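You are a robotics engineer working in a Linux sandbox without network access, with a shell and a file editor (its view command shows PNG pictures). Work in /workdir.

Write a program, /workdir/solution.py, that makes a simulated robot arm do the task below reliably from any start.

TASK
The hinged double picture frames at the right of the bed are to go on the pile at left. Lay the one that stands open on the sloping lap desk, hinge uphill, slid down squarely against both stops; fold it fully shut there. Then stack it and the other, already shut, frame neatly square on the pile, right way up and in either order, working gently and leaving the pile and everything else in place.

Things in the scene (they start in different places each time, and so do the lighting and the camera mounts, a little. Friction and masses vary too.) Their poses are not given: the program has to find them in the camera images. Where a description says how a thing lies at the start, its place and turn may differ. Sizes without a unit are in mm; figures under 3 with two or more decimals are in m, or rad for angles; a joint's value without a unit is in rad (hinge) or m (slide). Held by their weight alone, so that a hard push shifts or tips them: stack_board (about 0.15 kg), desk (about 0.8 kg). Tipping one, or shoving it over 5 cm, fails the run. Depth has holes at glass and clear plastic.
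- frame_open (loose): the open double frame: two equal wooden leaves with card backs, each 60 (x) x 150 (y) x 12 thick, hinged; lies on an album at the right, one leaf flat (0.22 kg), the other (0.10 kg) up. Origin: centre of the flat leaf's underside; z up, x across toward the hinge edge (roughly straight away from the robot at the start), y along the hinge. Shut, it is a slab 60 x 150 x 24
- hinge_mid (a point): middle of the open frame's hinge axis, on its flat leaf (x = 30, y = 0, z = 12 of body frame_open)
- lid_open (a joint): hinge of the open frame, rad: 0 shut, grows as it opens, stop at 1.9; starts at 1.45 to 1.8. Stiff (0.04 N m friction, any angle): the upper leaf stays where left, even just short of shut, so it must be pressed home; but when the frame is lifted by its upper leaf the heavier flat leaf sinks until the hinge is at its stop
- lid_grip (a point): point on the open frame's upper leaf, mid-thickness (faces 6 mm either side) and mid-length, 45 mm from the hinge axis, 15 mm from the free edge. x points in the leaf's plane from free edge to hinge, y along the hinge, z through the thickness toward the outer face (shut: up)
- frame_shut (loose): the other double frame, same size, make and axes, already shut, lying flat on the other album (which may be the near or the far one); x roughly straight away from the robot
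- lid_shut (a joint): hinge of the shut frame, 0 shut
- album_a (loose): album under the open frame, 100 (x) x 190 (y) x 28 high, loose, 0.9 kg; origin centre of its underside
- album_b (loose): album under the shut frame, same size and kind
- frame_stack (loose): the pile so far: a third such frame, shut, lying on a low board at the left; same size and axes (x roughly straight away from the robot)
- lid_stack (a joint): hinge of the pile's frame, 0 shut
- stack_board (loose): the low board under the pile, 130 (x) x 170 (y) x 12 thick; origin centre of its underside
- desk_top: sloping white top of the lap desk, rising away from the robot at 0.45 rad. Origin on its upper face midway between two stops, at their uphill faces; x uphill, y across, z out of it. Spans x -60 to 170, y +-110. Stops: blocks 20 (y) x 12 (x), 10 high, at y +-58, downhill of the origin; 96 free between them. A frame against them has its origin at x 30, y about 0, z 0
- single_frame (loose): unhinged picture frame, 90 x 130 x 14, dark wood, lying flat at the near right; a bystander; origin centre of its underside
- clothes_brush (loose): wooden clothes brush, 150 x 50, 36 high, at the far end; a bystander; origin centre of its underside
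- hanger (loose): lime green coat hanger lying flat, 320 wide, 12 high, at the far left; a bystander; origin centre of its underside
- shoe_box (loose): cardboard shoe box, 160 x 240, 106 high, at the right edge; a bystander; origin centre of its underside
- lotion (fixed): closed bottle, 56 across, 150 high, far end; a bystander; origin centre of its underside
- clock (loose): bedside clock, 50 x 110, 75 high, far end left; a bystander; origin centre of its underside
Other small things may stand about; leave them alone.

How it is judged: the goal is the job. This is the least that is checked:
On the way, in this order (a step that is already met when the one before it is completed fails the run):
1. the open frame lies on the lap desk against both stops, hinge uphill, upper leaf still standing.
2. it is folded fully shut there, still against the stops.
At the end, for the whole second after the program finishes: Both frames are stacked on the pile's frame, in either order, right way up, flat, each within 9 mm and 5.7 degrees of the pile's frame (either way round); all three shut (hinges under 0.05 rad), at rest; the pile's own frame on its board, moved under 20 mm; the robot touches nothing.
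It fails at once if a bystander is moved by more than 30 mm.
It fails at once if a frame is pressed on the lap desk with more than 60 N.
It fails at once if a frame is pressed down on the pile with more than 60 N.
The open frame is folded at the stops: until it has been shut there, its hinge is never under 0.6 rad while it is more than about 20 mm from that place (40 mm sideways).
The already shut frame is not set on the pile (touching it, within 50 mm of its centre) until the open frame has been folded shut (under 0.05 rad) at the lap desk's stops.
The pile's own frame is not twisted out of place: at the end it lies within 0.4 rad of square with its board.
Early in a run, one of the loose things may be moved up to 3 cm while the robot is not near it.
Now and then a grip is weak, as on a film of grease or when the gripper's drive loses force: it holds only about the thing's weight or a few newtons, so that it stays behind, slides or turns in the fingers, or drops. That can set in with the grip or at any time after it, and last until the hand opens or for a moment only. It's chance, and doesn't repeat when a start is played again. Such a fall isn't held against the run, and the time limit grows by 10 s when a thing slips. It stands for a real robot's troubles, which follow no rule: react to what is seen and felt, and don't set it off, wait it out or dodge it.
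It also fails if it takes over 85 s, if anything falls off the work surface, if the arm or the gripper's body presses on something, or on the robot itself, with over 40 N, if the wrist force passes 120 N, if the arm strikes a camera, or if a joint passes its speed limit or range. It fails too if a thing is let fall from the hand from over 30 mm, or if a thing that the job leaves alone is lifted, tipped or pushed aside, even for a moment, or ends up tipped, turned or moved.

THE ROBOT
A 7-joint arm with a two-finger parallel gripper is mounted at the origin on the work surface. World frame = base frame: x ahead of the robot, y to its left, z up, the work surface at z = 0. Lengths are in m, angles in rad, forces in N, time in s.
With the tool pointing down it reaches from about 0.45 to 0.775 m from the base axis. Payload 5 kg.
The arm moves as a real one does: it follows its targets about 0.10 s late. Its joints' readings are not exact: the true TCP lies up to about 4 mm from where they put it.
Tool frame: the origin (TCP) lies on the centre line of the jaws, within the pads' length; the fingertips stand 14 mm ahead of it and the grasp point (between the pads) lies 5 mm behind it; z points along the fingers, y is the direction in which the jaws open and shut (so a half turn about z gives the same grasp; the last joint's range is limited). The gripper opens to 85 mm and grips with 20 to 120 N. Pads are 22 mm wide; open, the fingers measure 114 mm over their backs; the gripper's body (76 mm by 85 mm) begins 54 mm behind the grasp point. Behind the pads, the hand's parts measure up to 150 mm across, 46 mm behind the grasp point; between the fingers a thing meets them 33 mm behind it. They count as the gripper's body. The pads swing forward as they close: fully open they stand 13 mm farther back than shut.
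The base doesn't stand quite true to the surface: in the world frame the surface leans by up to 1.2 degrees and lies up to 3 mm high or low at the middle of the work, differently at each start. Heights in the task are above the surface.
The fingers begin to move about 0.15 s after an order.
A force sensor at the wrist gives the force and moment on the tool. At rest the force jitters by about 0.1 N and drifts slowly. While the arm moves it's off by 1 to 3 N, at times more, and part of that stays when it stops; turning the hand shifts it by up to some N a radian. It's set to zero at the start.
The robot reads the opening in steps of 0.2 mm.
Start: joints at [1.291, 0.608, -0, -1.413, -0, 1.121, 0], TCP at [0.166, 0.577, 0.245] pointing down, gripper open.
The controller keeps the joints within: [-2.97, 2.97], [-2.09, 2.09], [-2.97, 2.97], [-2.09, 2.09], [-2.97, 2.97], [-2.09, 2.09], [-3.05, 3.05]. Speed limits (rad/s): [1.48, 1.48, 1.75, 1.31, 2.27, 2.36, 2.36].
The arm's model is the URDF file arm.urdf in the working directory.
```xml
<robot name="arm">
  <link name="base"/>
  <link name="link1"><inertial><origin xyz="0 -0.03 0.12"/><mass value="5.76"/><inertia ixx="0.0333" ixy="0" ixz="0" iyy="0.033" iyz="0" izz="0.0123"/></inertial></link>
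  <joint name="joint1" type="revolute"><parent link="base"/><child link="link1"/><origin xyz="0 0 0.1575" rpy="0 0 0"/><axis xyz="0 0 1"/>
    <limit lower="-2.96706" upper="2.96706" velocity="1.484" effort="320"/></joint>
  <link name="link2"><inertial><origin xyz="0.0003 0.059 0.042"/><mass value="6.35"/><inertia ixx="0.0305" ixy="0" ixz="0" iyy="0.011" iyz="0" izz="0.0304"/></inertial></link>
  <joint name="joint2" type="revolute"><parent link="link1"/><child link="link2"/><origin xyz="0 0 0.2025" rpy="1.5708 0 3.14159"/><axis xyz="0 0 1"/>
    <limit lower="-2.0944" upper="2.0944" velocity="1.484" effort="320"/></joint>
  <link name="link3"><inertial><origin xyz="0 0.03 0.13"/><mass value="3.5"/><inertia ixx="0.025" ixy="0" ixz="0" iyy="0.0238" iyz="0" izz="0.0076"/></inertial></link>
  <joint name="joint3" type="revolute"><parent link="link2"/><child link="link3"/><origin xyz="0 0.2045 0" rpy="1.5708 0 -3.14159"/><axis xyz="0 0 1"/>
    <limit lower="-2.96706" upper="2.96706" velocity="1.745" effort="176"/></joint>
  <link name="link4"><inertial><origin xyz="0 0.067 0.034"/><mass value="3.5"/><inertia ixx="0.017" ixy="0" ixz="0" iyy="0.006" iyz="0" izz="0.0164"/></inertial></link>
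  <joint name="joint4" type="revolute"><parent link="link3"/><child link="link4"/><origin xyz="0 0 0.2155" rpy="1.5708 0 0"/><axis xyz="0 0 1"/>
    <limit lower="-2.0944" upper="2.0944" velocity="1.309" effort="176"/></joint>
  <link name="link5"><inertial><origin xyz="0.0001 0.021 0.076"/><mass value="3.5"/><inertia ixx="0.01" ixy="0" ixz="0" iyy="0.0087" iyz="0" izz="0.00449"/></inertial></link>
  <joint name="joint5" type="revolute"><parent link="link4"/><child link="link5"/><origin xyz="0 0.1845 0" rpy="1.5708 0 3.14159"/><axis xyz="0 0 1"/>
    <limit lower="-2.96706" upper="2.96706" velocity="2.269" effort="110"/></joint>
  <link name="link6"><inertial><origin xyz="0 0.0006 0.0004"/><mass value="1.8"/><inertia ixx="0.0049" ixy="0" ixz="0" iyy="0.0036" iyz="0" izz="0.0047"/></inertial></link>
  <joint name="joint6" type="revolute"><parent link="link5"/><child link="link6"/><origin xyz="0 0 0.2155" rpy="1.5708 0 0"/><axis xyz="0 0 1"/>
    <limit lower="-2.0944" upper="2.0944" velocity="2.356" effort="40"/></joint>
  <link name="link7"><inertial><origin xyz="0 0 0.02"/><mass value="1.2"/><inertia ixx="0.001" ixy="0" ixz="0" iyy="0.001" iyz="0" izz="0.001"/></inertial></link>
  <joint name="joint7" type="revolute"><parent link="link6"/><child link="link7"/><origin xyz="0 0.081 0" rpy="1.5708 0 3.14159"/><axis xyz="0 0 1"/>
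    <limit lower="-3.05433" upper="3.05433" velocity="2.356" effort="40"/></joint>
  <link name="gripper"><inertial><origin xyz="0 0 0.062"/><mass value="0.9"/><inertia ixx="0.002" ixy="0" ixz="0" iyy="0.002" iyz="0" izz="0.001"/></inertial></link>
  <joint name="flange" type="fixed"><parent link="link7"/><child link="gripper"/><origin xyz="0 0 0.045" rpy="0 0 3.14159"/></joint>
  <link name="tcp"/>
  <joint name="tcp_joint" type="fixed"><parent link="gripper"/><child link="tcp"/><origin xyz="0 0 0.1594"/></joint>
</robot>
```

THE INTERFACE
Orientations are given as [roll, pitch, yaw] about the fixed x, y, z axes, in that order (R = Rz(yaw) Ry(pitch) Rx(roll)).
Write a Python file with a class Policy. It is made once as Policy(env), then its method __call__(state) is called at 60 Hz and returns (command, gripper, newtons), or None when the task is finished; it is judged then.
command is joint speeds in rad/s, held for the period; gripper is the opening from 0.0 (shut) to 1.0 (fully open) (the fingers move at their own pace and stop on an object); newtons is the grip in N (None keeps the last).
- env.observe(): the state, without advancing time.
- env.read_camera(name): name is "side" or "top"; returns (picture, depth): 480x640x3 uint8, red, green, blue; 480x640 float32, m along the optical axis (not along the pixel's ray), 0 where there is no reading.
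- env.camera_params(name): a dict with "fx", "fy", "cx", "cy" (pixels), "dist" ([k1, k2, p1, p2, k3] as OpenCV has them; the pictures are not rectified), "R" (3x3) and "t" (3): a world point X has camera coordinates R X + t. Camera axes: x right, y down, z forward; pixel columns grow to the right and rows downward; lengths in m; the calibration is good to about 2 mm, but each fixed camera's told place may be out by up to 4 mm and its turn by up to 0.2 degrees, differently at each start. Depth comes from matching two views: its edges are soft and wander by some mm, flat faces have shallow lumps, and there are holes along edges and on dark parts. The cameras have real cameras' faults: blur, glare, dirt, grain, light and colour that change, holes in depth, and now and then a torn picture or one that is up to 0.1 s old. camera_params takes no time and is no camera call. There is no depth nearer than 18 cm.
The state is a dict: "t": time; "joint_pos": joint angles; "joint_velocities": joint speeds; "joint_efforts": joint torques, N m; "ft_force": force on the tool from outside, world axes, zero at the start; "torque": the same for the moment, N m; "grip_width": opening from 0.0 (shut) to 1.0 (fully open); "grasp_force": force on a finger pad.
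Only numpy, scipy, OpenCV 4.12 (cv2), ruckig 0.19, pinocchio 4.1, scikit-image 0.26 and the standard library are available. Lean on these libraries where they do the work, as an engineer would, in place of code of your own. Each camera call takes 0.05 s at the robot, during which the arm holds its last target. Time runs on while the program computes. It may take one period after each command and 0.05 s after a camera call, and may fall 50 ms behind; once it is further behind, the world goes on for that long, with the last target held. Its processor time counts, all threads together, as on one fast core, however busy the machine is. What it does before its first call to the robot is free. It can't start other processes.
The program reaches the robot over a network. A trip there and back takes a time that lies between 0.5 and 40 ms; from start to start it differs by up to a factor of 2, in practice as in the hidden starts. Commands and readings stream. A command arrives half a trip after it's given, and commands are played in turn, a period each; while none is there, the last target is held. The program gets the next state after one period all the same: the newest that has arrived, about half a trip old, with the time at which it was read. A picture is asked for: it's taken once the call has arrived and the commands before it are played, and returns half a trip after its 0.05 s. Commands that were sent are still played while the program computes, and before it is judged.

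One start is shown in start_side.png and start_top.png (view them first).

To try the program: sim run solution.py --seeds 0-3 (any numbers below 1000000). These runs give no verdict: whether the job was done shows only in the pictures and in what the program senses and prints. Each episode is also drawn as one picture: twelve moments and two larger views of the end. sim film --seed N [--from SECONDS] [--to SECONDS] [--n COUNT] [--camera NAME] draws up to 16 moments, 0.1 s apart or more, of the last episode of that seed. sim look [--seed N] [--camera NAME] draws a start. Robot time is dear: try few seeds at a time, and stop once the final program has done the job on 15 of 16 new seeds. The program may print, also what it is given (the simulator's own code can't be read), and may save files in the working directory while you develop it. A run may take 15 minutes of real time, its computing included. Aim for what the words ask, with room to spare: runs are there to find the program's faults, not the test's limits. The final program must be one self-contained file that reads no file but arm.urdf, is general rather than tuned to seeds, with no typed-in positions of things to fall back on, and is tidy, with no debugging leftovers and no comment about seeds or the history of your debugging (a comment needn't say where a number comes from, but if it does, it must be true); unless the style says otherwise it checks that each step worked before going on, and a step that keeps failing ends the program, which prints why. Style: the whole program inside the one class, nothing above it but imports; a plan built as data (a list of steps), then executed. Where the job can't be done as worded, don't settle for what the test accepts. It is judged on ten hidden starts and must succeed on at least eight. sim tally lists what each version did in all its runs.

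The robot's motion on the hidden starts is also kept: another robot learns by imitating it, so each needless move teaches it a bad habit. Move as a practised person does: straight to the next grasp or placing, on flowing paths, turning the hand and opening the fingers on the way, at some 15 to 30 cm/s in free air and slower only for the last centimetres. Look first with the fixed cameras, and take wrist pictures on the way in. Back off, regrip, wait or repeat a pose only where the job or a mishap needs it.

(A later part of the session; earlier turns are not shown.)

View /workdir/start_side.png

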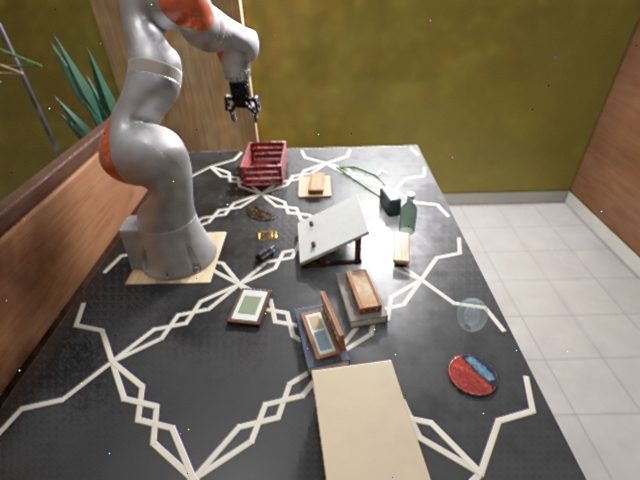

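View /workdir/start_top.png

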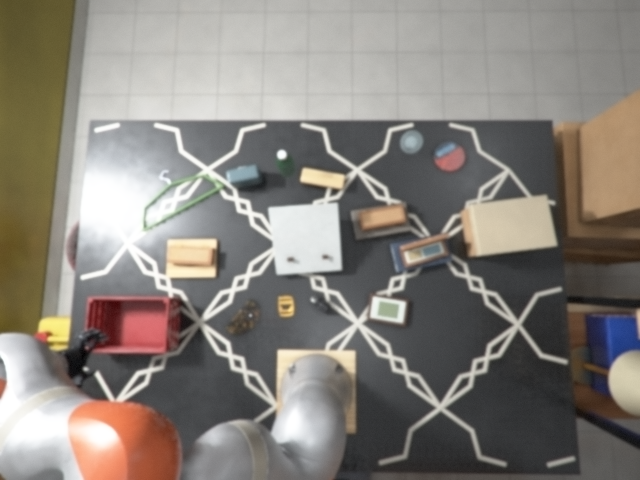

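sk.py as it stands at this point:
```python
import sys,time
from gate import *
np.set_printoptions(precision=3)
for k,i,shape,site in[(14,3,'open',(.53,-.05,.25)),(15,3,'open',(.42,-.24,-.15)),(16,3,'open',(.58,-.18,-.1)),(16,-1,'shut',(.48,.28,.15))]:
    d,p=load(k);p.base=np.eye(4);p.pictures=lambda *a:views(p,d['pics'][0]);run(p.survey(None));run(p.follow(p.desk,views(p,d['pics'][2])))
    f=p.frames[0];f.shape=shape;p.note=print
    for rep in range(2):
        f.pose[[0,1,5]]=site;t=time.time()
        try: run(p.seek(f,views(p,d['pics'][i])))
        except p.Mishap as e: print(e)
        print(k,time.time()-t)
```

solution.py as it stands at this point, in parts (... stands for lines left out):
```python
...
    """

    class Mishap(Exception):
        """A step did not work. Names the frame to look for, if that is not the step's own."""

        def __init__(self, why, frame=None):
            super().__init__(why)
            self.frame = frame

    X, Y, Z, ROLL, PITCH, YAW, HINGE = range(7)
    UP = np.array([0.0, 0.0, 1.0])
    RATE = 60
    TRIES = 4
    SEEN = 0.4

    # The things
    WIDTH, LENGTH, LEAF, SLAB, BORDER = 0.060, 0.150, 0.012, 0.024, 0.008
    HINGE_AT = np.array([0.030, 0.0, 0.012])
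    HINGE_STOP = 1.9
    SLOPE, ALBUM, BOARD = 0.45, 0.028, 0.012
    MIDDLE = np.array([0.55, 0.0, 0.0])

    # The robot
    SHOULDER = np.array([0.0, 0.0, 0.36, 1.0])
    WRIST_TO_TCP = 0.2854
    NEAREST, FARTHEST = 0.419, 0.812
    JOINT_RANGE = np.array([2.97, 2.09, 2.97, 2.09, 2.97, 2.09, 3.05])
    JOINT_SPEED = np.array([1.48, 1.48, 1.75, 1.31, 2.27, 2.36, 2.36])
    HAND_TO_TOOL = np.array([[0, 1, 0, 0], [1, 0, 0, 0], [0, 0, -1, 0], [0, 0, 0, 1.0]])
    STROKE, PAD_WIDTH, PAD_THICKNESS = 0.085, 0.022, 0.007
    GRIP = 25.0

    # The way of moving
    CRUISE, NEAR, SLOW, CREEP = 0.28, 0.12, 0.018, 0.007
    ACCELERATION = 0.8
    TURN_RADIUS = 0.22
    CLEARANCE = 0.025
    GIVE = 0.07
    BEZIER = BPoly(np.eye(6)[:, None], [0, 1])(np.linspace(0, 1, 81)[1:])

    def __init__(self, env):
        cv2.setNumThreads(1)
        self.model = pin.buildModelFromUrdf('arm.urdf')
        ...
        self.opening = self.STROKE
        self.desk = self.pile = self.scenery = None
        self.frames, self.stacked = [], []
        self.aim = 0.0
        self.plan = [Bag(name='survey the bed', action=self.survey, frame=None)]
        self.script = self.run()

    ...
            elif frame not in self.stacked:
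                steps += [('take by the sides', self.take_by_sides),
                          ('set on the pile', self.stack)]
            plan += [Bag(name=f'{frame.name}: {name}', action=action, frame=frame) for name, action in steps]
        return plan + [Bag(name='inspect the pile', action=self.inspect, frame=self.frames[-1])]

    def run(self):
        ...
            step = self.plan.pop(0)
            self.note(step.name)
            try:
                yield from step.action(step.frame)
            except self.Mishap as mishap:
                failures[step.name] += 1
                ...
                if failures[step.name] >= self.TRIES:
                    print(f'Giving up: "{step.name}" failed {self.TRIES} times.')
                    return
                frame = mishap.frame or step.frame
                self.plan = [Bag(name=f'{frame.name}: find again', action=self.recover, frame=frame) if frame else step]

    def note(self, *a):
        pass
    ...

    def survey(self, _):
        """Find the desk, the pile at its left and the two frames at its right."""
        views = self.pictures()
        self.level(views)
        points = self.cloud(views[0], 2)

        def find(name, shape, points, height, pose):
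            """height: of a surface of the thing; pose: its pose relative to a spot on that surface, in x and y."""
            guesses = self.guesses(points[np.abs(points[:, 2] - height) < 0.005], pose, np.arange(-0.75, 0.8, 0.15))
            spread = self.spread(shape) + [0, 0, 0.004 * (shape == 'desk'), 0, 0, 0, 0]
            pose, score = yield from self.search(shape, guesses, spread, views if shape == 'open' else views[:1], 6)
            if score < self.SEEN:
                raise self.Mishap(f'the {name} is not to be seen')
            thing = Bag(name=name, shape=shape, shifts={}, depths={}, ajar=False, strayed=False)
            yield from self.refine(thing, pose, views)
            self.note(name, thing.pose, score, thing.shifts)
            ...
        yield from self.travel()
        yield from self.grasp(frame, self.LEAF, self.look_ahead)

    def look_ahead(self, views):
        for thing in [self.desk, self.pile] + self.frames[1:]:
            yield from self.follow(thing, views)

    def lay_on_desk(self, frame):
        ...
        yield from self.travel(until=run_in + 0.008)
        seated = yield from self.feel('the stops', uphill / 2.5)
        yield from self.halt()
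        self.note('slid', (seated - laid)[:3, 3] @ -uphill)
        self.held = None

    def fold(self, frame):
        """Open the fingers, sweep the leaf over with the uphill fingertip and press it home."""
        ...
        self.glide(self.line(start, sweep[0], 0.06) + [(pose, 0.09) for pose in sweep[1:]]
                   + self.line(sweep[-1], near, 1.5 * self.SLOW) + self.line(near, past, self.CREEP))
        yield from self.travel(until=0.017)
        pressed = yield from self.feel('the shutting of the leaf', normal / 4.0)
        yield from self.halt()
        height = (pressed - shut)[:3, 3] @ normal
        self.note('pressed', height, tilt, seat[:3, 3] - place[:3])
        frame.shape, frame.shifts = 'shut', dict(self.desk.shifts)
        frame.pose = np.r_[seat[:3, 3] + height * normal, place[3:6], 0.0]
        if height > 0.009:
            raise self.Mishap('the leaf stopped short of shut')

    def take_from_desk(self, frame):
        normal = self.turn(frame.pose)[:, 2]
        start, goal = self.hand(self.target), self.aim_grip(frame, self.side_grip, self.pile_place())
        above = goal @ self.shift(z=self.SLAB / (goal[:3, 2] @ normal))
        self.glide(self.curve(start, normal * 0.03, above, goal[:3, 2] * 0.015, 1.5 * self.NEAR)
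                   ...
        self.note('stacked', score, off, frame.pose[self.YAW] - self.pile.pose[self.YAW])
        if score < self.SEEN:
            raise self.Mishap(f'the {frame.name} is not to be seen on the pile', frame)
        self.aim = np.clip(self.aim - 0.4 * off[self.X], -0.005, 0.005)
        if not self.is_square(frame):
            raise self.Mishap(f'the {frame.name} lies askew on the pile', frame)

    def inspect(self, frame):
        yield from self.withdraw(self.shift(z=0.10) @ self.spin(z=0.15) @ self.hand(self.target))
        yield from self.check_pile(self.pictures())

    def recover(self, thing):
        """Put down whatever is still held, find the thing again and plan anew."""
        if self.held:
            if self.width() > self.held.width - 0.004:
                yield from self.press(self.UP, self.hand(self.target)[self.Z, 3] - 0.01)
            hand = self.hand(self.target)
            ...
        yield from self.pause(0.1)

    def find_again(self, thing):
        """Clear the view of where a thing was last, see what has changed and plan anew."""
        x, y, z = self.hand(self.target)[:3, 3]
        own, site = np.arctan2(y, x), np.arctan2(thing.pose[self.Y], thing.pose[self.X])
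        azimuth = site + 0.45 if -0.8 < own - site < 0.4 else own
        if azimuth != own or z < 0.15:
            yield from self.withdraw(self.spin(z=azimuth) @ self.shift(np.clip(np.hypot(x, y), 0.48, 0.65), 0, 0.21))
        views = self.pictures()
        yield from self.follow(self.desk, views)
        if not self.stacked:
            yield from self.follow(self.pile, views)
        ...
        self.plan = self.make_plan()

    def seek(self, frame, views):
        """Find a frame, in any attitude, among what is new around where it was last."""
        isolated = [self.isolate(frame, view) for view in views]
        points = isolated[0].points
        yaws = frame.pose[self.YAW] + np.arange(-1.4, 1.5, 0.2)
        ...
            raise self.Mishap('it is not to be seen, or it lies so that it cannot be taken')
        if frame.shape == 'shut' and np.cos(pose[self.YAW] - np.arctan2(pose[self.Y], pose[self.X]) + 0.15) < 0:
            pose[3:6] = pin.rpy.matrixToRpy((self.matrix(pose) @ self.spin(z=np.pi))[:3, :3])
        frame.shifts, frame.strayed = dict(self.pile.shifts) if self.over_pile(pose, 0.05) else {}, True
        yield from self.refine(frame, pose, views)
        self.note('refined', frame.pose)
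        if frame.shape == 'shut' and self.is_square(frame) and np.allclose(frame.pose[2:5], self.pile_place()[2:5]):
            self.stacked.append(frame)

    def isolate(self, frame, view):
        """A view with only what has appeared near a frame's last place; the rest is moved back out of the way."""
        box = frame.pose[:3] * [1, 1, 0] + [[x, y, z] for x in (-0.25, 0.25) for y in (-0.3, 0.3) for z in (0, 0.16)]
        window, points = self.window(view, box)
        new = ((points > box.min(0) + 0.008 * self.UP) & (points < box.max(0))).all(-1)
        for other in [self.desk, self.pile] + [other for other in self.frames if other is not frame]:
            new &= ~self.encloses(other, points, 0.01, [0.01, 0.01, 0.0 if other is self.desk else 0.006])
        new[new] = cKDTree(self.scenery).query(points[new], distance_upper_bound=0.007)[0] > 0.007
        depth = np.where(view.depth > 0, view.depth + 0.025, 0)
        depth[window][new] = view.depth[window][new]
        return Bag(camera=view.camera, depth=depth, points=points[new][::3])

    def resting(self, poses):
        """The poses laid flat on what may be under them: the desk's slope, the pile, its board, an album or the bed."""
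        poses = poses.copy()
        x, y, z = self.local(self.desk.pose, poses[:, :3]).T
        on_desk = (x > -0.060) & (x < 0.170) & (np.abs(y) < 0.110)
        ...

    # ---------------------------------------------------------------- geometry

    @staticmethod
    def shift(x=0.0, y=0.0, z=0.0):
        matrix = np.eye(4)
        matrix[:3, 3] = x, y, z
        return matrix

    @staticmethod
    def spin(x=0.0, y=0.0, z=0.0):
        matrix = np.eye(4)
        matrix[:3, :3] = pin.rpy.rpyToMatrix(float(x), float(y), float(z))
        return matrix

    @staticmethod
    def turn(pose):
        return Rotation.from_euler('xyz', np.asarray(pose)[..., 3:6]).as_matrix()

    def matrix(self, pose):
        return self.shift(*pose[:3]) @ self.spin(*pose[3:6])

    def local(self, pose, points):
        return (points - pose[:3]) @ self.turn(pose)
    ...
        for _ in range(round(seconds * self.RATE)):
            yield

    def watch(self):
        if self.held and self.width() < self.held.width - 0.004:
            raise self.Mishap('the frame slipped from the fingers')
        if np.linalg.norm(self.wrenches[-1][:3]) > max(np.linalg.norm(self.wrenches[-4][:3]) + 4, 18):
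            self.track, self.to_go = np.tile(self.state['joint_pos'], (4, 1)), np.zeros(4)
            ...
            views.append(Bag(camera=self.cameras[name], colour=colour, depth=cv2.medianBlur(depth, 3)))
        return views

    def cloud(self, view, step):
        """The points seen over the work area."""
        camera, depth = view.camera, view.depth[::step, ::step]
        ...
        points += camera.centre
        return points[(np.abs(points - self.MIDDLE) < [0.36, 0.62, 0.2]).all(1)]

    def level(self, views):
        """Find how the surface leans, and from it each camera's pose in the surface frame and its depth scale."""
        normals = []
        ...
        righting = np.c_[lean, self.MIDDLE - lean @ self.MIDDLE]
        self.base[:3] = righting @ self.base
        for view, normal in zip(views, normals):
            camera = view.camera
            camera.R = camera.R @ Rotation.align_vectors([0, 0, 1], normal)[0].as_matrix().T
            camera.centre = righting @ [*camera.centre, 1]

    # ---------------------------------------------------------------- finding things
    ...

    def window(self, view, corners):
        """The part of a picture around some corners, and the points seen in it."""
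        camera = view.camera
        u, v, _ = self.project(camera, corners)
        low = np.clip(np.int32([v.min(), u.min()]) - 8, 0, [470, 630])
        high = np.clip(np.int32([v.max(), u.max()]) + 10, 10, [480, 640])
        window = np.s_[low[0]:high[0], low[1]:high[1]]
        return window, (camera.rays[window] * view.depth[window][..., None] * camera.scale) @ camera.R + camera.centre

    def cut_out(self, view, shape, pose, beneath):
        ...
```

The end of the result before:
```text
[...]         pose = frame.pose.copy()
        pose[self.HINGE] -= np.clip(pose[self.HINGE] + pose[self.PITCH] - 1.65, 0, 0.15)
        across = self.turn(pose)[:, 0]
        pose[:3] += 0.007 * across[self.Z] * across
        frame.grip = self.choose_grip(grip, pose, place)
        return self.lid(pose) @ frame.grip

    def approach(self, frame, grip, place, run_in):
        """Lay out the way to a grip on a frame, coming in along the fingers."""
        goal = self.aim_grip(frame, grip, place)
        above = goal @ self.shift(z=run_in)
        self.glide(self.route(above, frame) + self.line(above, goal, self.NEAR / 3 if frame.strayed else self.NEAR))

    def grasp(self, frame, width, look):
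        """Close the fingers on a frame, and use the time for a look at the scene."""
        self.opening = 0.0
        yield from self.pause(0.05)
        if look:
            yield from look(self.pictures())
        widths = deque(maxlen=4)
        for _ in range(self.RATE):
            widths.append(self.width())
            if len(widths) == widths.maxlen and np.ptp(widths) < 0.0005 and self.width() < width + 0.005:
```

```bash
cd /workdir; python3 - <<'E'
s=open('solution.py').read()
def rep(a,b):
    global s
    assert a in s,a
    s=s.replace(a,b)
def cut(a,b,new):
    global s
    i=s.index(a);j=s.index(b,i);s=s[:i]+new+s[j:]
s=s.replace('self.aim =','self.trim =').replace('self.aim)','self.trim)').replace('self.aim -','self.trim -')
rep("        self.trim = 0.0\n","        self.trim = 0.0  # sideways correction of a placing, from how the last one came out\n")
rep("        views = self.pictures()\n        self.level(views)\n","        self.frames, views = [], self.pictures()\n        self.level(views)\n")
rep("        self.note('slid', (seated - laid)[:3, 3] @ -uphill)\n        self.held = None\n","        self.note('slid', (seated - laid)[:3, 3] @ -uphill)\n        frame.pose, self.held = self.desk_place(0.0), None\n")
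rep("""        pressed = yield from self.feel('the shutting""","""        frame.shape, frame.shifts, frame.ajar = 'shut', dict(self.desk.shifts), True
        pressed = yield from self.feel('the shutting""")
rep("        frame.shape, frame.shifts = 'shut', dict(self.desk.shifts)\n","")
rep("""            raise self.Mishap('the leaf stopped short of shut')
""","""            raise self.Mishap('the leaf stopped short of shut')
        frame.ajar = False
""")
rep("ajar=False, strayed=False","ajar=False, lost=False, strayed=False")
rep("""        azimuth = site + 0.45 if -0.8 < own - site < 0.4 else own
        if azimuth != own or z < 0.15:
""","""        azimuth = site + 0.45 if -0.8 < own - site < 0.4 else own
        if thing.lost:
            azimuth = 1.25
        if abs(azimuth - own) > 0.02 or z < 0.15:
""")
rep('''"""Clear the view of where a thing was last, see what has changed and plan anew."""''','''"""Clear the view of a thing's last place (of the whole bed, if that has failed), look, and plan anew."""''')
rep('''        """Find a frame, in any attitude, among what is new around where it was last."""
''','''        """Find a frame, lying flat or tilted, among what is new on the bed."""
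        frame.lost = True
''')
rep("frame.shifts, frame.strayed = dict(self.pile.shifts) if self.over_pile(pose, 0.05) else {}, True","frame.shifts = dict(self.pile.shifts) if self.over_pile(pose, 0.05) else {}\n        frame.lost, frame.strayed = False, True")
cut("    def isolate","    def resting",'''    def isolate(self, frame, view):
        """A view in which all that is known, other than the given frame, is set back so that nothing matches it."""
        points = self.unproject(view, np.s_[:, :])
        new = self.on_bed(points) & (points[..., self.Z] > 0.008) & (points[..., self.Z] < 0.16)
        points = points[new]
        known = np.isfinite(cKDTree(self.scenery).query(points, distance_upper_bound=0.007)[0])
        known |= self.encloses(self.desk, points, 0.01, [0.01, 0.01, 0])
        for other in [self.pile] + self.frames:
            if other is not frame:
                known |= self.encloses(other, points, 0.01, [0.01, 0.01, 0.006])
        new[new] = ~known
        depth = view.depth + np.float32(0.025) * (~new & (view.depth > 0))
        return Bag(camera=view.camera, depth=depth, points=points[~known][::3])

''')
cut("    def cloud(self","    def level(self",'''    @staticmethod
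    def unproject(view, part):
        """The points seen in a part of a picture; where there is no depth, the camera's own place."""
        camera = view.camera
        return (camera.rays[part] * view.depth[part][..., None] * camera.scale) @ camera.R + camera.centre

    def on_bed(self, points):
        return (np.abs(points - self.MIDDLE) < [0.36, 0.62, 0.2]).all(-1)

    def cloud(self, view, step):
        points = self.unproject(view, np.s_[::step, ::step])
        return points[self.on_bed(points)]

''')
rep("""        camera = view.camera
        u, v, _ = self.project(camera, corners)
        low =""","""        u, v, _ = self.project(view.camera, corners)
        low =""")
rep("return window, (camera.rays[window] * view.depth[window][..., None] * camera.scale) @ camera.R + camera.centre","return window, self.unproject(view, window)")
rep("""        yield from self.check_pile(self.pictures())
""","""        yield from self.check_pile(self.pictures())
        for frame in self.stacked:
            x, y, _ = 1000 * self.local(self.pile.pose, frame.pose[:3])
            twist = np.degrees(np.arctan(np.tan(frame.pose[self.YAW] - self.pile.pose[self.YAW])))
            print(f'The {frame.name} is stacked: {x:+.1f} mm across, {y:+.1f} mm along, {twist:+.1f} degrees.')
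""")
rep("    def inspect(self, frame):\n","    def inspect(self, _):\n        \"\"\"Leave the pile, see that it is square, and report how the frames were seen to lie.\"\"\"\n")
cut("    X, Y, Z, ROLL","    def __init__(self, env)",'''    X, Y, Z, ROLL, PITCH, YAW, HINGE = range(7)
    UP = np.array([0.0, 0.0, 1.0])
    RATE = 60
    TRIES = 4
    SEEN = 0.4  # least agreement with the depth pictures for a thing to count as seen

    # The things
    WIDTH, LENGTH, LEAF, SLAB, BORDER = 0.060, 0.150, 0.012, 0.024, 0.008
    HINGE_AT = np.array([0.030, 0.0, 0.012])
    HINGE_STOP = 1.9
    SLOPE, ALBUM, BOARD = 0.45, 0.028, 0.012
    MIDDLE = np.array([0.55, 0.0, 0.0])  # of the work area

    # The robot
    SHOULDER = np.array([0.0, 0.0, 0.36, 1.0])
    WRIST_TO_TCP = 0.2854
    NEAREST, FARTHEST = 0.419, 0.812  # from shoulder to wrist
    JOINT_RANGE = np.array([2.97, 2.09, 2.97, 2.09, 2.97, 2.09, 3.05])
    JOINT_SPEED = np.array([1.48, 1.48, 1.75, 1.31, 2.27, 2.36, 2.36])
    HAND_TO_TOOL = np.array([[0, 1, 0, 0], [1, 0, 0, 0], [0, 0, -1, 0], [0, 0, 0, 1.0]])
    STROKE, PAD_WIDTH, PAD_THICKNESS = 0.085, 0.022, 0.007
    GRIP = 25.0

    # The way of moving
    CRUISE, NEAR, SLOW, CREEP = 0.28, 0.12, 0.018, 0.007  # the arm is stiff, so hard contacts are met at a creep
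    ACCELERATION = 0.8
    TURN_RADIUS = 0.22  # path length that a radian of the hand's turning counts for
    CLEARANCE = 0.025
    GIVE = 0.07  # how far the hinge closes as the open frame lands on the desk
    BEZIER = BPoly(np.eye(6)[:, None], [0, 1])(np.linspace(0, 1, 81)[1:])

''')
rep('''Names the frame to look for, if that is not the step's own."""

        def __init__(self, why, frame=None):
            super().__init__(why)
            self.frame = frame''','''Names the thing to look for, if that is not the step's own frame."""

        def __init__(self, why, thing=None):
            super().__init__(why)
            self.thing = thing''')
rep("""                frame = mishap.frame or step.frame
                self.plan = [Bag(name=f'{frame.name}: find again', action=self.recover, frame=frame) if frame else step]
""","""                thing = mishap.thing or step.thing
                self.plan = [Bag(name=f'{thing.name}: find again', action=self.recover, thing=thing) if thing else step]
""")
rep("step.action(step.frame)","step.action(step.thing)");rep("action=self.survey, frame=None","action=self.survey, thing=None");rep("action=action, frame=frame","action=action, thing=frame");rep("action=self.inspect, frame=","action=self.inspect, thing=")
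rep("""    def look_ahead(self, views):
""","""    def look_ahead(self, views):
        \"\"\"See whether anything that is needed later has been moved.\"\"\"
""")
rep("""    def take_from_desk(self, frame):
""","""    def take_from_desk(self, frame):
        \"\"\"Hop from the pressed leaf to a grip across the frame, with the downhill finger between the stops.\"\"\"
""")
rep("""    def watch(self):
""","""    def watch(self):
        \"\"\"Notice a lost frame or a collision.\"\"\"
""")
rep('''            """height: of a surface of the thing; pose: its pose relative to a spot on that surface, in x and y."""''','''            """Try the pose, moved in x and y, at every spot of the given height; fit the best."""''')
rep("""            thing = Bag(name=name, shape=shape, shifts""","""            # ajar: its leaf may need pressing home; lost: a search for it has failed; strayed: it has had a mishap
            thing = Bag(name=name, shape=shape, shifts""")
open('solution.py','w').write(s)
E
python3 sk.py | grep -v -e flat; python3 fake.py | cut -c1-60 | grep -v The; sed -n '/def grasp/,$p' solution.py; awk 'length>120{print FILENAME": "FNR": "length}' solution.py
```

```text
tilted 0.69729674 [ 0.539 -0.104  0.012  0.011  0.653  0.575  1.769]
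refined [ 0.540 -0.101  0.012  0.011  0.653  0.588  1.636]
14 0.5887105464935303
tilted 0.6971696 [ 0.540 -0.107  0.013 -0.019  0.677  0.577  1.753]
refined [ 0.540 -0.102  0.013 -0.019  0.677  0.566  1.630]
14 0.4558992385864258
tilted 0.87536836 [ 0.424 -0.273  0.016 -0.030  0.539  0.106  1.815]
refined [ 0.426 -0.273  0.016 -0.030  0.539  0.120  1.831]
15 0.5284433364868164
tilted 0.8822879 [ 0.425 -0.272  0.016 -0.056  0.546  0.084  1.817]
refined [ 0.427 -0.273  0.016 -0.056  0.546  0.105  1.823]
15 0.4830970764160156
tilted 0.9001693 [ 0.590 -0.204  0.017 -0.262 -0.016  0.134  1.877]
refined [ 0.586 -0.203  0.017 -0.262 -0.016  0.162  2.007]
16 0.436293363571167
tilted 0.8976207 [ 0.589 -0.204  0.017 -0.294  0.001  0.150  1.867]
refined [ 0.586 -0.203  0.017 -0.294  0.001  0.146  1.986]
16 0.41354870796203613
tilted 0.9077506 [ 0.442  0.278 -0.003 -0.007  0.037 -0.873  0.000]
refined [ 0.441  0.279  0.000  0.000  0.000 -0.873  0.000]
16 0.23640680313110352
tilted 0.9006388 [ 0.442  0.279 -0.003 -0.013  0.031 -0.867  0.000]
refined [ 0.441  0.279  0.000  0.000  0.000 -0.873  0.000]
16 0.2541501522064209
0 25.3 qmax [1.291 0.959 0.217 2.075 0.113 1.121 2.223] v 0.
1 25.3 qmax [1.291 0.962 0.502 2.075 0.664 1.237 1.88 ] v 0.
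2 24.9 qmax [1.291 0.888 0.203 2.035 0.164 1.125 2.179] v 0.
3 27.5 qmax [1.291 1.053 0.554 2.076 0.825 1.372 2.295] v 0.
4 24.8 qmax [1.291 1.06  0.196 1.991 0.108 1.121 2.231] v 0.
5 27.3 qmax [1.291 1.105 0.442 2.076 0.714 1.334 2.187] v 0.
6 27.6 qmax [1.291 1.021 0.75  2.076 0.649 1.174 2.334] v 0.
7 26.9 qmax [1.291 1.21  0.486 2.075 0.784 1.552 2.694] v 0.
    def grasp(self, frame, width, look):
        """Close the fingers on a frame, and use the time for a look at the scene."""
        self.opening = 0.0
        yield from self.pause(0.05)
        if look:
            yield from look(self.pictures())
        widths = deque(maxlen=4)
        for _ in range(self.RATE):
            widths.append(self.width())
            if len(widths) == widths.maxlen and np.ptp(widths) < 0.0005 and self.width() < width + 0.005:
                break
            yield
        self.note('width', self.width(), self.state['grasp_force'])
        if abs(self.width() - width) > 0.005:
            raise self.Mishap(f'the fingers closed to {1000 * self.width():.0f} mm, not {1000 * width:.0f}')
        frame.width, self.held = self.width(), frame

    def release(self, opening, free_at):
        """Open the fingers, and wait until they are so wide that the hand is free to move."""
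        self.opening, self.held = opening, None
        for _ in range(2 * self.RATE):
            if self.width() > free_at:
                return
            yield
        raise self.Mishap('the fingers do not open')

    def press(self, normal, distance):
        """Move against a surface until it pushes back firmly."""
        start = self.hand(self.target)
        self.glide(self.line(start, self.shift(*normal * -distance) @ start, 1.5 * self.CREEP))
        while self.wrenches[-1][:3] @ normal < 6.0:
            if not len(self.track):
                raise self.Mishap('nothing could be felt below the hand')
            yield
        yield from self.halt()
        yield from self.pause(0.1)

    def withdraw(self, goal):
        """Go up and aside, out of the top camera's way."""
        self.glide(self.route(goal, None, landing=False))
        yield from self.travel()
        yield from self.pause(0.1)

    def find_again(self, thing):
        """Clear the view of a thing's last place (of the whole bed, if that has failed), look, and plan anew."""
        x, y, z = self.hand(self.target)[:3, 3]
        own, site = np.arctan2(y, x), np.arctan2(thing.pose[self.Y], thing.pose[self.X])
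        azimuth = site + 0.45 if -0.8 < own - site < 0.4 else own
        if thing.lost:
            azimuth = 1.25
        if abs(azimuth - own) > 0.02 or z < 0.15:
            yield from self.withdraw(self.spin(z=azimuth) @ self.shift(np.clip(np.hypot(x, y), 0.48, 0.65), 0, 0.21))
        views = self.pictures()
        yield from self.follow(self.desk, views)
        if not self.stacked:
            yield from self.follow(self.pile, views)
        if thing is not self.pile:
            self.stacked = [frame for frame in self.stacked if frame is not thing]
            yield from self.seek(thing, views)
        self.plan = self.make_plan()

    def seek(self, frame, views):
        """Find a frame, lying flat or tilted, among what is new on the bed."""
        frame.lost = True
        isolated = [self.isolate(frame, view) for view in views]
        points = isolated[0].points
        yaws = frame.pose[self.YAW] + np.arange(-1.4, 1.5, 0.2)
        guesses = self.guesses(points, [0, 0, 0, 0, 0, 0, 1.8 * (frame.shape == 'open')], yaws)
        tops = points[cKDTree(points[:, :2]).query(guesses[:, :2])[1], self.Z]
        guesses[:, self.Z] = tops - (self.LEAF if frame.shape == 'open' else self.SLAB)
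        spread = self.spread(frame.shape) + [0.003, 0.003, 0.004, 0, 0, 0.04, 0]
        pose, score = yield from self.search(frame.shape, self.resting(guesses), spread, isolated, 12)
        pose = self.resting(pose[None])[0]
        self.note('flat', score, pose)
        tilts = [[0, 0, 0, roll, pitch, 0, 0] for roll in (-0.25, 0, 0.25) for pitch in (-0.3, 0.15, 0.6)]
        guesses = np.vstack([pose] + [guesses[i % 2::2] + tilt for i, tilt in enumerate(tilts)])
        tilted, better = yield from self.search(frame.shape, guesses, spread + [0, 0, 0, 0.1, 0.2, 0, 0], isolated, 18)
        self.note('tilted', better, tilted)
        if better > score + 0.1:
            pose, score = tilted, better
        if score < self.SEEN:
            raise self.Mishap('it is not to be seen, or it lies so that it cannot be taken')
        if frame.shape == 'shut' and np.cos(pose[self.YAW] - np.arctan2(pose[self.Y], pose[self.X]) + 0.15) < 0:
            pose[3:6] = pin.rpy.matrixToRpy((self.matrix(pose) @ self.spin(z=np.pi))[:3, :3])
        frame.shifts = dict(self.pile.shifts) if self.over_pile(pose, 0.05) else {}
        frame.lost, frame.strayed = False, True
        yield from self.refine(frame, pose, views)
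        self.note('refined', frame.pose)
        if frame.shape == 'shut' and self.is_square(frame) and np.allclose(frame.pose[2:5], self.pile_place()[2:5]):
            self.stacked.append(frame)

    def isolate(self, frame, view):
        """A view in which all that is known, other than the given frame, is set back so that nothing matches it."""
        points = self.unproject(view, np.s_[:, :])
        new = self.on_bed(points) & (points[..., self.Z] > 0.008) & (points[..., self.Z] < 0.16)
        points = points[new]
        known = np.isfinite(cKDTree(self.scenery).query(points, distance_upper_bound=0.007)[0])
        known |= self.encloses(self.desk, points, 0.01, [0.01, 0.01, 0])
        for other in [self.pile] + self.frames:
            if other is not frame:
                known |= self.encloses(other, points, 0.01, [0.01, 0.01, 0.006])
        new[new] = ~known
        depth = view.depth + np.float32(0.025) * (~new & (view.depth > 0))
        return Bag(camera=view.camera, depth=depth, points=points[~known][::3])

    def resting(self, poses):
        """The poses laid flat on what may be under them: the desk's slope, the pile, its board, an album or the bed."""
        poses = poses.copy()
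        x, y, z = self.local(self.desk.pose, poses[:, :3]).T
        on_desk = (x > -0.060) & (x < 0.170) & (np.abs(y) < 0.110)
        raised = np.select([self.over_pile(poses, 0.05), self.over_pile(poses, 0.11)],
                           [self.pile_place()[self.Z], self.BOARD], self.ALBUM)
        level = raised * (poses[:, self.Z] > raised / 2)
        poses[:, self.Z] = np.where(on_desk, poses[:, self.Z] - z / np.cos(self.SLOPE), level)
        under = np.outer(on_desk, self.desk.pose)
        spins = Rotation.from_euler('z', (poses - under)[:, self.YAW, None])
        poses[:, 3:6] = (Rotation.from_euler('xyz', under[:, 3:6]) * spins).as_euler('xyz')
        return poses

    # ---------------------------------------------------------------- geometry

    @staticmethod
    def shift(x=0.0, y=0.0, z=0.0):
        matrix = np.eye(4)
        matrix[:3, 3] = x, y, z
        return matrix

    @staticmethod
    def spin(x=0.0, y=0.0, z=0.0):
        matrix = np.eye(4)
        matrix[:3, :3] = pin.rpy.rpyToMatrix(float(x), float(y), float(z))
        return matrix

    @staticmethod
    def turn(pose):
        return Rotation.from_euler('xyz', np.asarray(pose)[..., 3:6]).as_matrix()

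    def matrix(self, pose):
        return self.shift(*pose[:3]) @ self.spin(*pose[3:6])

    def local(self, pose, points):
        return (points - pose[:3]) @ self.turn(pose)

    def lid(self, pose):
        """The axes that move with the upper leaf and are the frame's own when it is shut."""
        return self.matrix(pose) @ self.shift(*self.HINGE_AT) @ self.spin(y=pose[self.HINGE]) @ self.shift(*-self.HINGE_AT)

    @staticmethod
    def tip(opening):
        """How far the fingertips stand ahead of the TCP: each pad swings on a parallelogram."""
        return np.sqrt(0.0575 ** 2 - (opening / 2 - 0.0055) ** 2) - 0.0432

    def fingers(self, lean, opening):
        """The hand leaning about its jaw axis, with the lowest corners of its pads at z = 0."""
        return self.shift(z=self.PAD_WIDTH / 2 * abs(np.sin(lean))) @ self.spin(x=-lean) @ self.shift(z=self.tip(opening))

    def wrist(self, hand):
        """Where the wrist is, as seen from the shoulder."""
        return hand[..., :3, 3] + self.WRIST_TO_TCP * hand[..., :3, 2] - self.base[:3] @ self.SHOULDER

    def reach(self, hand):
        """The distance from shoulder to wrist, which the elbow's range bounds."""
        return np.linalg.norm(self.wrist(hand), axis=-1)

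    # ---------------------------------------------------------------- paths: lists of (hand pose, speed)

    def between(self, start, goal, shares):
        poses = np.tile(start, (len(shares), 1, 1))
        turn = pin.log3(goal[:3, :3] @ start[:3, :3].T)
        poses[:, :3, :3] = Rotation.from_rotvec(np.outer(shares, turn)).as_matrix() @ start[:3, :3]
        poses[:, :3, 3] += np.outer(shares, (goal - start)[:3, 3])
        return poses

    def line(self, start, goal, speed):
        count = int(np.linalg.norm((goal - start)[:3, 3]) / 0.006) + 2
        return [(pose, speed) for pose in self.between(start, goal, np.linspace(0, 1, count + 1)[1:])]

    def curve(self, start, leave, goal, arrive, speed, bulge=np.zeros(3)):
        """A quintic Bezier curve that sets out straight along leave, ends along -arrive and bulges between."""
        basis = self.BEZIER
        poses = self.between(start, goal, basis[:, 3:].sum(1))
        poses[:, :3, 3] += basis[:, 1:5] @ [leave / 2, leave + bulge, arrive + bulge, arrive / 2]
        return [(pose, speed) for pose in poses]

    def obstacles(self, without):
        """Points on all that stands on the bed, except the given frames."""
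        x, y = np.mgrid[-0.060:0.171:0.01, -0.110:0.111:0.01].reshape(2, -1)
        slope = self.placed(self.desk.pose[None], np.c_[x, y, np.zeros((len(x), 2))])[0]
        frames = [self.placed(frame.pose[None], self.shapes[frame.shape].probes)[0]
                  for frame in [self.pile] + self.frames if frame not in without]
        return np.vstack([self.scenery[self.scenery[:, self.Z] > 0.016][::2], slope] + frames)

    def route(self, goal, frame, landing=True):
        """The lowest arch from here to the goal that clears the base and all things but the given frame."""
        start, things = self.hand(self.target), self.obstacles([frame])
        if self.held:
            body = self.placed(frame.pose[None], self.shapes[frame.shape].corners)[0]
            body = np.c_[body, np.ones(len(body))] @ np.linalg.inv(self.lid(frame.pose) @ frame.grip).T
        else:
            body = np.array([[x, y, -0.014, 1] for x in (-0.057, 0.057) for y in (-0.02, 0.02)])

        def lacking(poses):
            """How much higher each of the hand poses has to be."""
            lack = np.full(len(poses), -1.0)
            for i, pose in enumerate(poses):
                corners = body @ pose[:3].T
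                near = things[(np.abs(things[:, :2] - pose[:2, 3]) < 0.13).all(1)]
                axes = self.spin(z=np.arctan2(pose[1, 0], pose[0, 0]))[:2, :2]
                own, others = corners[:, :2] @ axes, near[:, :2] @ axes
                under = near[((others > own.min(0) - 0.012) & (others < own.max(0) + 0.012)).all(1), 2]
                lack[i] = under.max(initial=0.0) + self.CLEARANCE - corners[:, 2].min()
            return lack

        rise, drop = np.maximum(lacking([start, goal]) - self.CLEARANCE + 0.005, 0)
        is_low = self.held or start[self.Z, 3] < 0.16
        if is_low:
            rise = max(rise, 0.005 if self.held else 0.025)
        lifted, over = self.shift(z=rise) @ start, self.shift(z=drop) @ goal
        outward = (lifted + over)[:3, 3] * [1, 1, 0]
        middle, flat = np.s_[13:-13:2], np.zeros(3)
        for bulge in np.outer(np.arange(0, 0.5, 0.02), outward / np.linalg.norm(outward)):
            poses = np.array([pose for pose, _ in self.curve(lifted, flat, over, flat, 0, bulge)])[middle]
            if self.reach(poses).min() > min(self.NEAREST + 0.01, self.reach(lifted) - 0.005):
                break
        least = min(0.085, 0.3 * np.linalg.norm((over - lifted)[:2, 3]))
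        steps = np.arange(0, 0.2, 0.01)
        heights = np.array([(a, b) for a in steps + least * bool(is_low) for b in steps + least * landing])
        gained = heights @ [[0, 0.5, 1, 0, 0, 0], [0, 0, 0, 1, 0.5, 0]] @ self.BEZIER[middle].T
        short = np.maximum(lacking(poses) - gained, 0).max(1)
        leave, arrive = heights[np.argmin((heights ** 2).sum(1) + 100 * short)]
        self.note('route', rise, drop, bulge, leave, arrive, short.min())
        return (self.line(start, lifted, self.NEAR)
                + self.curve(lifted, self.UP * leave, over, self.UP * arrive, self.CRUISE, bulge)
                + self.line(over, goal, self.NEAR))

    # ---------------------------------------------------------------- moving

    def hand(self, joints):
        pin.framesForwardKinematics(self.model, self.data, np.asarray(joints, float))
        return self.base @ self.data.oMf[self.tcp].homogeneous @ self.HAND_TO_TOOL

    def width(self):
        return self.state['grip_width'] * self.STROKE

    def solve(self, hand, joints, relax):
        """Joints for a hand pose, from joints nearby. The elbow's swivel relaxes towards upright and away from
        the last joint's limit; where the wrist would come too near the shoulder, the hand tilts to suit."""
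        lack = self.NEAREST - 0.002 - self.reach(hand)
        if lack > 0:
            axis = np.cross(hand[:3, 2], self.wrist(hand)) / self.NEAREST
< truncated lines 283-444 >
...amera(self, name, blur, doubt):
        """blur: of its pictures, in pixels; doubt: how far out it may place things in x and y."""
        told = self.env.camera_params(name)
        matrix = np.array([[told['fx'], 0, told['cx']], [0, told['fy'], told['cy']], [0, 0, 1]])
        R, lens = np.asarray(told['R'], float), np.asarray(told['dist'], float)
        pixels = np.dstack(np.meshgrid(np.arange(640.0), np.arange(480.0)))
        flat = cv2.undistortPoints(pixels.reshape(-1, 1, 2), matrix, lens).reshape(480, 640, 2)
        return Bag(name=name, blur=blur, doubt=np.array(doubt), R=R, centre=-R.T @ np.asarray(told['t']), scale=1.0,
                   shift=np.zeros(2), matrix=matrix, lens=lens, rays=np.dstack([flat, np.ones((480, 640))]))

    @staticmethod
    def project(camera, points):
        """Pixel column, pixel row and depth of points, in any array shape."""
        x, y, z = np.moveaxis(((points - camera.centre) @ camera.R.T).astype(np.float32), -1, 0)
        x, y = x / z, y / z
        if camera.lens.any():
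            k1, k2, p1, p2, k3 = camera.lens.tolist()
            r = x * x + y * y
            gain = 1 + r * (k1 + r * (k2 + r * k3)) + 2 * (p1 * y + p2 * x)
            x, y = x * gain + p2 * r, y * gain + p1 * r
        (fx, _, cx), (_, fy, cy), _ = camera.matrix.tolist()
        return fx * x + cx, fy * y + cy, z

    def pictures(self, *names):
        views = []
        for name in names or self.cameras:
            colour, depth = self.env.read_camera(name)
            views.append(Bag(camera=self.cameras[name], colour=colour, depth=cv2.medianBlur(depth, 3)))
        return views

    @staticmethod
    def unproject(view, part):
        """The points seen in a part of a picture; where there is no depth, the camera's own place."""
        camera = view.camera
        return (camera.rays[part] * view.depth[part][..., None] * camera.scale) @ camera.R + camera.centre

    def on_bed(self, points):
        return (np.abs(points - self.MIDDLE) < [0.36, 0.62, 0.2]).all(-1)

    def cloud(self, view, step):
        points = self.unproject(view, np.s_[::step, ::step])
        return points[self.on_bed(points)]

    def level(self, views):
        """Find how the surface leans, and from it each camera's pose in the surface frame and its depth scale."""
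        normals = []
        for view in views:
            points = self.cloud(view, 4)
            terms = np.c_[points[:, :2] - self.MIDDLE[:2], np.ones(len(points))]
            plane = np.zeros(3)
            for band in (0.03, 0.015, 0.008, 0.005, 0.004):
                near = np.abs(points[:, 2] - terms @ plane) < band
                plane = np.linalg.lstsq(terms[near], points[near, 2], rcond=None)[0]
            normal = np.array([-plane[0], -plane[1], 1.0]) / np.hypot(1, np.hypot(*plane[:2]))
            height = normal @ (view.camera.centre - self.MIDDLE)
            view.camera.scale *= float(height / (height - plane[2]))
            normals.append(normal)
        lean = Rotation.align_vectors([0, 0, 1], np.mean(normals, 0))[0].as_matrix()
        righting = np.c_[lean, self.MIDDLE - lean @ self.MIDDLE]
        self.base[:3] = righting @ self.base
        for view, normal in zip(views, normals):
            camera = view.camera
            camera.R = camera.R @ Rotation.align_vectors([0, 0, 1], normal)[0].as_matrix().T
            camera.centre = righting @ [*camera.centre, 1]

    # ---------------------------------------------------------------- finding things

    def encloses(self, thing, points, below, above):
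        """Which points lie in a thing's bounding box, widened by margins below and above along its axes."""
        own = self.local(thing.pose, self.placed(thing.pose[None], self.shapes[thing.shape].corners)[0])
        local = self.local(thing.pose, points)
        return ((local > own.min(0) - below) & (local < own.max(0) + above)).all(-1)

    def remember(self, thing, view):
        """Keep the depths at which a camera sees the thing itself."""
        window, points = self.window(view, self.placed(thing.pose[None], self.shapes[thing.shape].corners)[0])
        inside = self.encloses(thing, points, [0.004, 0.004, 0], 0.004)
        thing.depths[view.camera.name] = window, np.where(inside, view.depth[window], np.inf)

    def uncovered(self, thing, views):
        """Whether a camera now sees past where a thing was; the arm, in hiding it, can only bring depth nearer."""
        for view in views:
            window, before = thing.depths[view.camera.name]
            past = np.uint8(view.depth[window] > before + 0.008)
            if cv2.erode(past, np.ones((2, 2), np.uint8)).sum() > 20:
                return True
        return False

    def follow(self, thing, views):
        """Bring a thing's pose up to date if it has been moved; returns whether it has."""
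        if not self.uncovered(thing, views):
            return False
        before = thing.pose
        score = yield from self.locate(thing, views)
        self.note('look', thing.name, score, (thing.pose - before) * 1000)
        if np.hypot(*(thing.pose - before)[:2]) < 0.004 and abs(thing.pose - before)[self.YAW] < 0.04:
            thing.pose = before
        return thing.pose is not before

    def locate(self, thing, views):
        """Seek a thing within a few centimetres of its pose and, if it is seen, fit it; returns the depth score."""
        offsets = np.linspace(-0.036, 0.036, 9)
        guesses = thing.pose + [[x, y, 0, 0, 0, 0, 0] for x in offsets for y in offsets]
        pose, _ = yield from self.search(thing.shape, guesses, self.spread(thing.shape), views, 5)
        score = max(self.agreement(self.shapes[thing.shape], pose[None], [view])[0] for view in views)
        if score >= self.SEEN:
            yield from self.refine(thing, pose, views)
        return score

    def guesses(self, points, pose, yaws):
        """Copies of a pose at each of the yaws, moved to every spot in x and y where the points gather."""
        cells = np.round(points[:, :2] / 0.014).astype(int)
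        _, first, counts = np.unique(cells @ [1000, 1], return_index=True, return_counts=True)
        spots = cells[first[counts >= 2]] * 0.014
        if not len(spots):
            raise self.Mishap('nothing of the kind is to be seen')
        poses = np.tile(np.array(pose, float), (len(spots), len(yaws), 1))
        poses[..., :2] += spots[:, None]
        poses[..., self.YAW] = yaws
        return poses.reshape(-1, 7)

    def agreement(self, shape, poses, views):
        """How well the depth pictures bear out each pose, from -1 to 1; hidden probes count as nothing."""
        points = self.placed(poses, shape.probes)
        total = 0.0
        for view in views:
            u, v, z = self.project(view.camera, points + [*view.camera.shift, 0])
            seen = cv2.remap(view.depth, u, v, cv2.INTER_NEAREST)
            beyond = (seen * view.camera.scale - z) / 0.007
            match = np.exp(-0.5 * beyond ** 2)
            free = np.where(beyond > 0, 1 - match, 0)
            total = total + (np.where(shape.solid, match - free, free - match) * (seen > 0)).mean(1)
        return total / len(views)

    def search(self, shape, poses, spread, views, rounds=4):
        """The pose that depth bears out best, and its score: a shrinking random search from the best guesses."""
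        shape = self.shapes[shape]
        scores = self.agreement(shape, poses, views)
        for i in range(rounds):
            if i % 3 == 0:
                yield
            best = poses[np.argsort(-scores)[:12]]
            poses = best[np.arange(150) % len(best)]
            poses[len(best):] += self.random.normal(size=poses[len(best):].shape) * spread * 0.1 ** (i / rounds)
            poses[:, self.HINGE] = np.minimum(poses[:, self.HINGE], self.HINGE_STOP)
            scores = self.agreement(shape, poses, views)
        return poses[np.argmax(scores)], scores.max()

    def refine(self, thing, pose, views):
        """Set a thing's pose by fitting its painted shape to the colour pictures, from a rough pose.

        Each camera may see it shifted a little in x and y; the thing keeps those shifts for later looks."""
        shape, spread = self.shapes[thing.shape], self.spread(thing.shape)
        free = np.flatnonzero(spread)
        on_pile = self.frames and thing in self.frames and self.over_pile(pose, 0.05)
        beneath = [lower for lower in [self.pile] + self.stacked if lower is not thing] if on_pile else []
        n = len(free)
        doubts = [view.camera.doubt / (4 if view.camera.name in thing.shifts else 1) for view in views]
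        prior = np.diag(np.concatenate([spread[free]] + doubts) ** -2.0)
        likely = np.concatenate([np.zeros(n)] + [thing.shifts.get(view.camera.name, view.camera.shift) for view in views])
        change, cuts = likely.copy(), {}
        for i in range(6):
            yield
            matrix, pull = prior.copy(), prior @ (likely - change)
            for k, view in enumerate(views):
                share = np.eye(n, len(prior))
                share[[0, 1], [n + 2 * k, n + 2 * k + 1]] = 1
                seen = pose.copy()
                seen[free] += share @ change
                if i % 3 == 0:
                    cuts[k] = self.cut_out(view, shape, seen, beneath)
                if cuts[k]:
                    curvature, slope = self.colour_terms(cuts[k], shape, seen, free)
                    matrix += share.T @ curvature @ share
                    pull += share.T @ slope
            change += 1.3 * np.linalg.solve(matrix, pull)
        thing.pose = pose.copy()
        thing.pose[free] += change[:n]
        if beneath:
            # On the pile, shadows and the frames below offer false edges: there colour is no surer than depth.
            thing.pose = (thing.pose + pose) / 2
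        for view, shift in zip(views, change[n:].reshape(-1, 2)):
            thing.shifts.setdefault(view.camera.name, shift)
            self.remember(thing, view)

    def window(self, view, corners):
        """The part of a picture around some corners, and the points seen in it."""
        u, v, _ = self.project(view.camera, corners)
        low = np.clip(np.int32([v.min(), u.min()]) - 8, 0, [470, 630])
        high = np.clip(np.int32([v.max(), u.max()]) + 10, 10, [480, 640])
        window = np.s_[low[0]:high[0], low[1]:high[1]]
        return window, self.unproject(view, window)

    def cut_out(self, view, shape, pose, beneath):
        """The pixels along a thing's edges that nothing nearer hides, or None if there are too few.

        Its surroundings are modelled as sectors of free colour, overlaid with the frames beneath it."""
        camera = view.camera
        corners = self.placed(pose[None], shape.corners)[0]
        window, points = self.window(view, corners)
        depth, origin = view.depth[window], [window[1].start, window[0].start]
        outline = np.transpose(self.project(camera, corners)[:2]) - origin
        edges = cv2.polylines(np.zeros(depth.shape, np.uint8), outline.round().astype(np.int32, order='C').reshape(-1, 4, 2), True, 1, 6)
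        local, towards = self.local(pose, points), np.sign(self.local(pose, camera.centre))
        hidden = (local * towards > (self.local(pose, corners) * towards).max(0) + 0.012).any(-1)
        hidden &= (local[..., 2] > 0.012) & (depth > 0)
        hidden |= cv2.erode(np.uint8(depth == 0), np.ones((3, 3), np.uint8)) > 0
        rows, columns = np.nonzero(edges > cv2.dilate(np.uint8(hidden), np.ones((5, 5), np.uint8)))
        if len(rows) < 150:
            return None
        pixels = np.float32([columns + origin[0], rows + origin[1], np.ones(len(rows))])
        bearing = np.arctan2(rows / depth.shape[0] - 0.5, columns / depth.shape[1] - 0.5)
        spokes, gap = np.linspace(0, 2 * np.pi, 20, endpoint=False, retstep=True)
        around = np.maximum(1 - np.abs((bearing - spokes[:, None] + np.pi) % (2 * np.pi) - np.pi) / gap, 0)
        for lower in beneath:
            seen = lower.pose + np.r_[lower.shifts[camera.name], np.zeros(5)]
            cover, rest = self.paint(camera, self.shapes['shut'], seen[None], pixels)
            around = np.vstack([around * rest, cover[0]])
        colour = np.float32(view.colour[window][rows, columns])
        return Bag(camera=camera, pixels=pixels, around=np.float32(around), colour=colour - colour.mean(0),
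                   weight=np.ones(len(rows), np.float32))

    def paint(self, camera, shape, poses, pixels):
        """For each pose, the share of every pixel that each visible face covers, and the share left uncovered."""
        u, v, _ = self.project(camera, self.placed(poses, shape.corners))
        quads = np.stack([u, v], -1).reshape(len(poses), -1, 4, 2)
        inward = (np.roll(quads, -1, 2) - quads)[..., ::-1] * np.float32([1, -1])
        facing = (inward[0] * quads[0]).sum((1, 2)) < -4
        quads, inward, layer = quads[:, facing], inward[:, facing], shape.layer[facing]
        inward *= 0.85 / camera.blur / np.linalg.norm(inward, axis=-1, keepdims=True)
        lines = np.concatenate([inward, -(inward * quads).sum(-1, keepdims=True)], -1)
        sides = 0.5 * np.tanh(lines.reshape(-1, 3) @ pixels).reshape(len(poses), -1, 4, pixels.shape[1])
        cover = np.maximum(sides[:, :, 0] + sides[:, :, 2], 0) * np.maximum(sides[:, :, 1] + sides[:, :, 3], 0)
        rest = np.ones((len(poses), pixels.shape[1]), np.float32)
        for i in np.unique(layer)[::-1]:
            clear = np.maximum(1 - cover[:, layer == i].sum(1), 0)
            cover[:, layer == i] *= rest[:, None]
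            rest *= clear
        return cover, rest

    def colour_terms(self, cut, shape, pose, free):
        """Robust normal equations for a change of pose; the colours of faces and surroundings are solved out."""
        steps = np.float32(np.where(free < 3, 0.0004, 0.006))
        poses = np.repeat(pose[None], len(free) + 1, 0)
        poses[np.arange(len(free)) + 1, free] += steps
        cover, rest = self.paint(cut.camera, shape, poses, cut.pixels)
        basis = np.vstack([cover[0], rest[0] * cut.around])
        weighted = basis * cut.weight
        best_colours = np.float32(np.linalg.inv(weighted @ basis.T + 0.05 * np.eye(len(basis)))) @ weighted
        faces, around = np.split(best_colours @ cut.colour, [cover.shape[1]])
        drawn = cover.transpose(0, 2, 1) @ faces + rest[..., None] * (cut.around.T @ around)
        error = cut.colour - drawn[0]
        square = (error ** 2).mean(1)
        noise = float(np.median(square)) + 4.0
        cut.weight = 1 / (1 + square / (4 * noise))
        slopes = (drawn[1:] - drawn[0]) / steps[:, None, None]
        slopes -= basis.T @ (best_colours @ slopes)
        weighted = (slopes * cut.weight[:, None]).reshape(len(free), -1) / (40 * noise)
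        return weighted @ slopes.reshape(len(free), -1).T, weighted @ error.ravel()
solution.py: 565: 123
solution.py: 574: 122
solution.py: 990: 122
solution.py: 1033: 137
```

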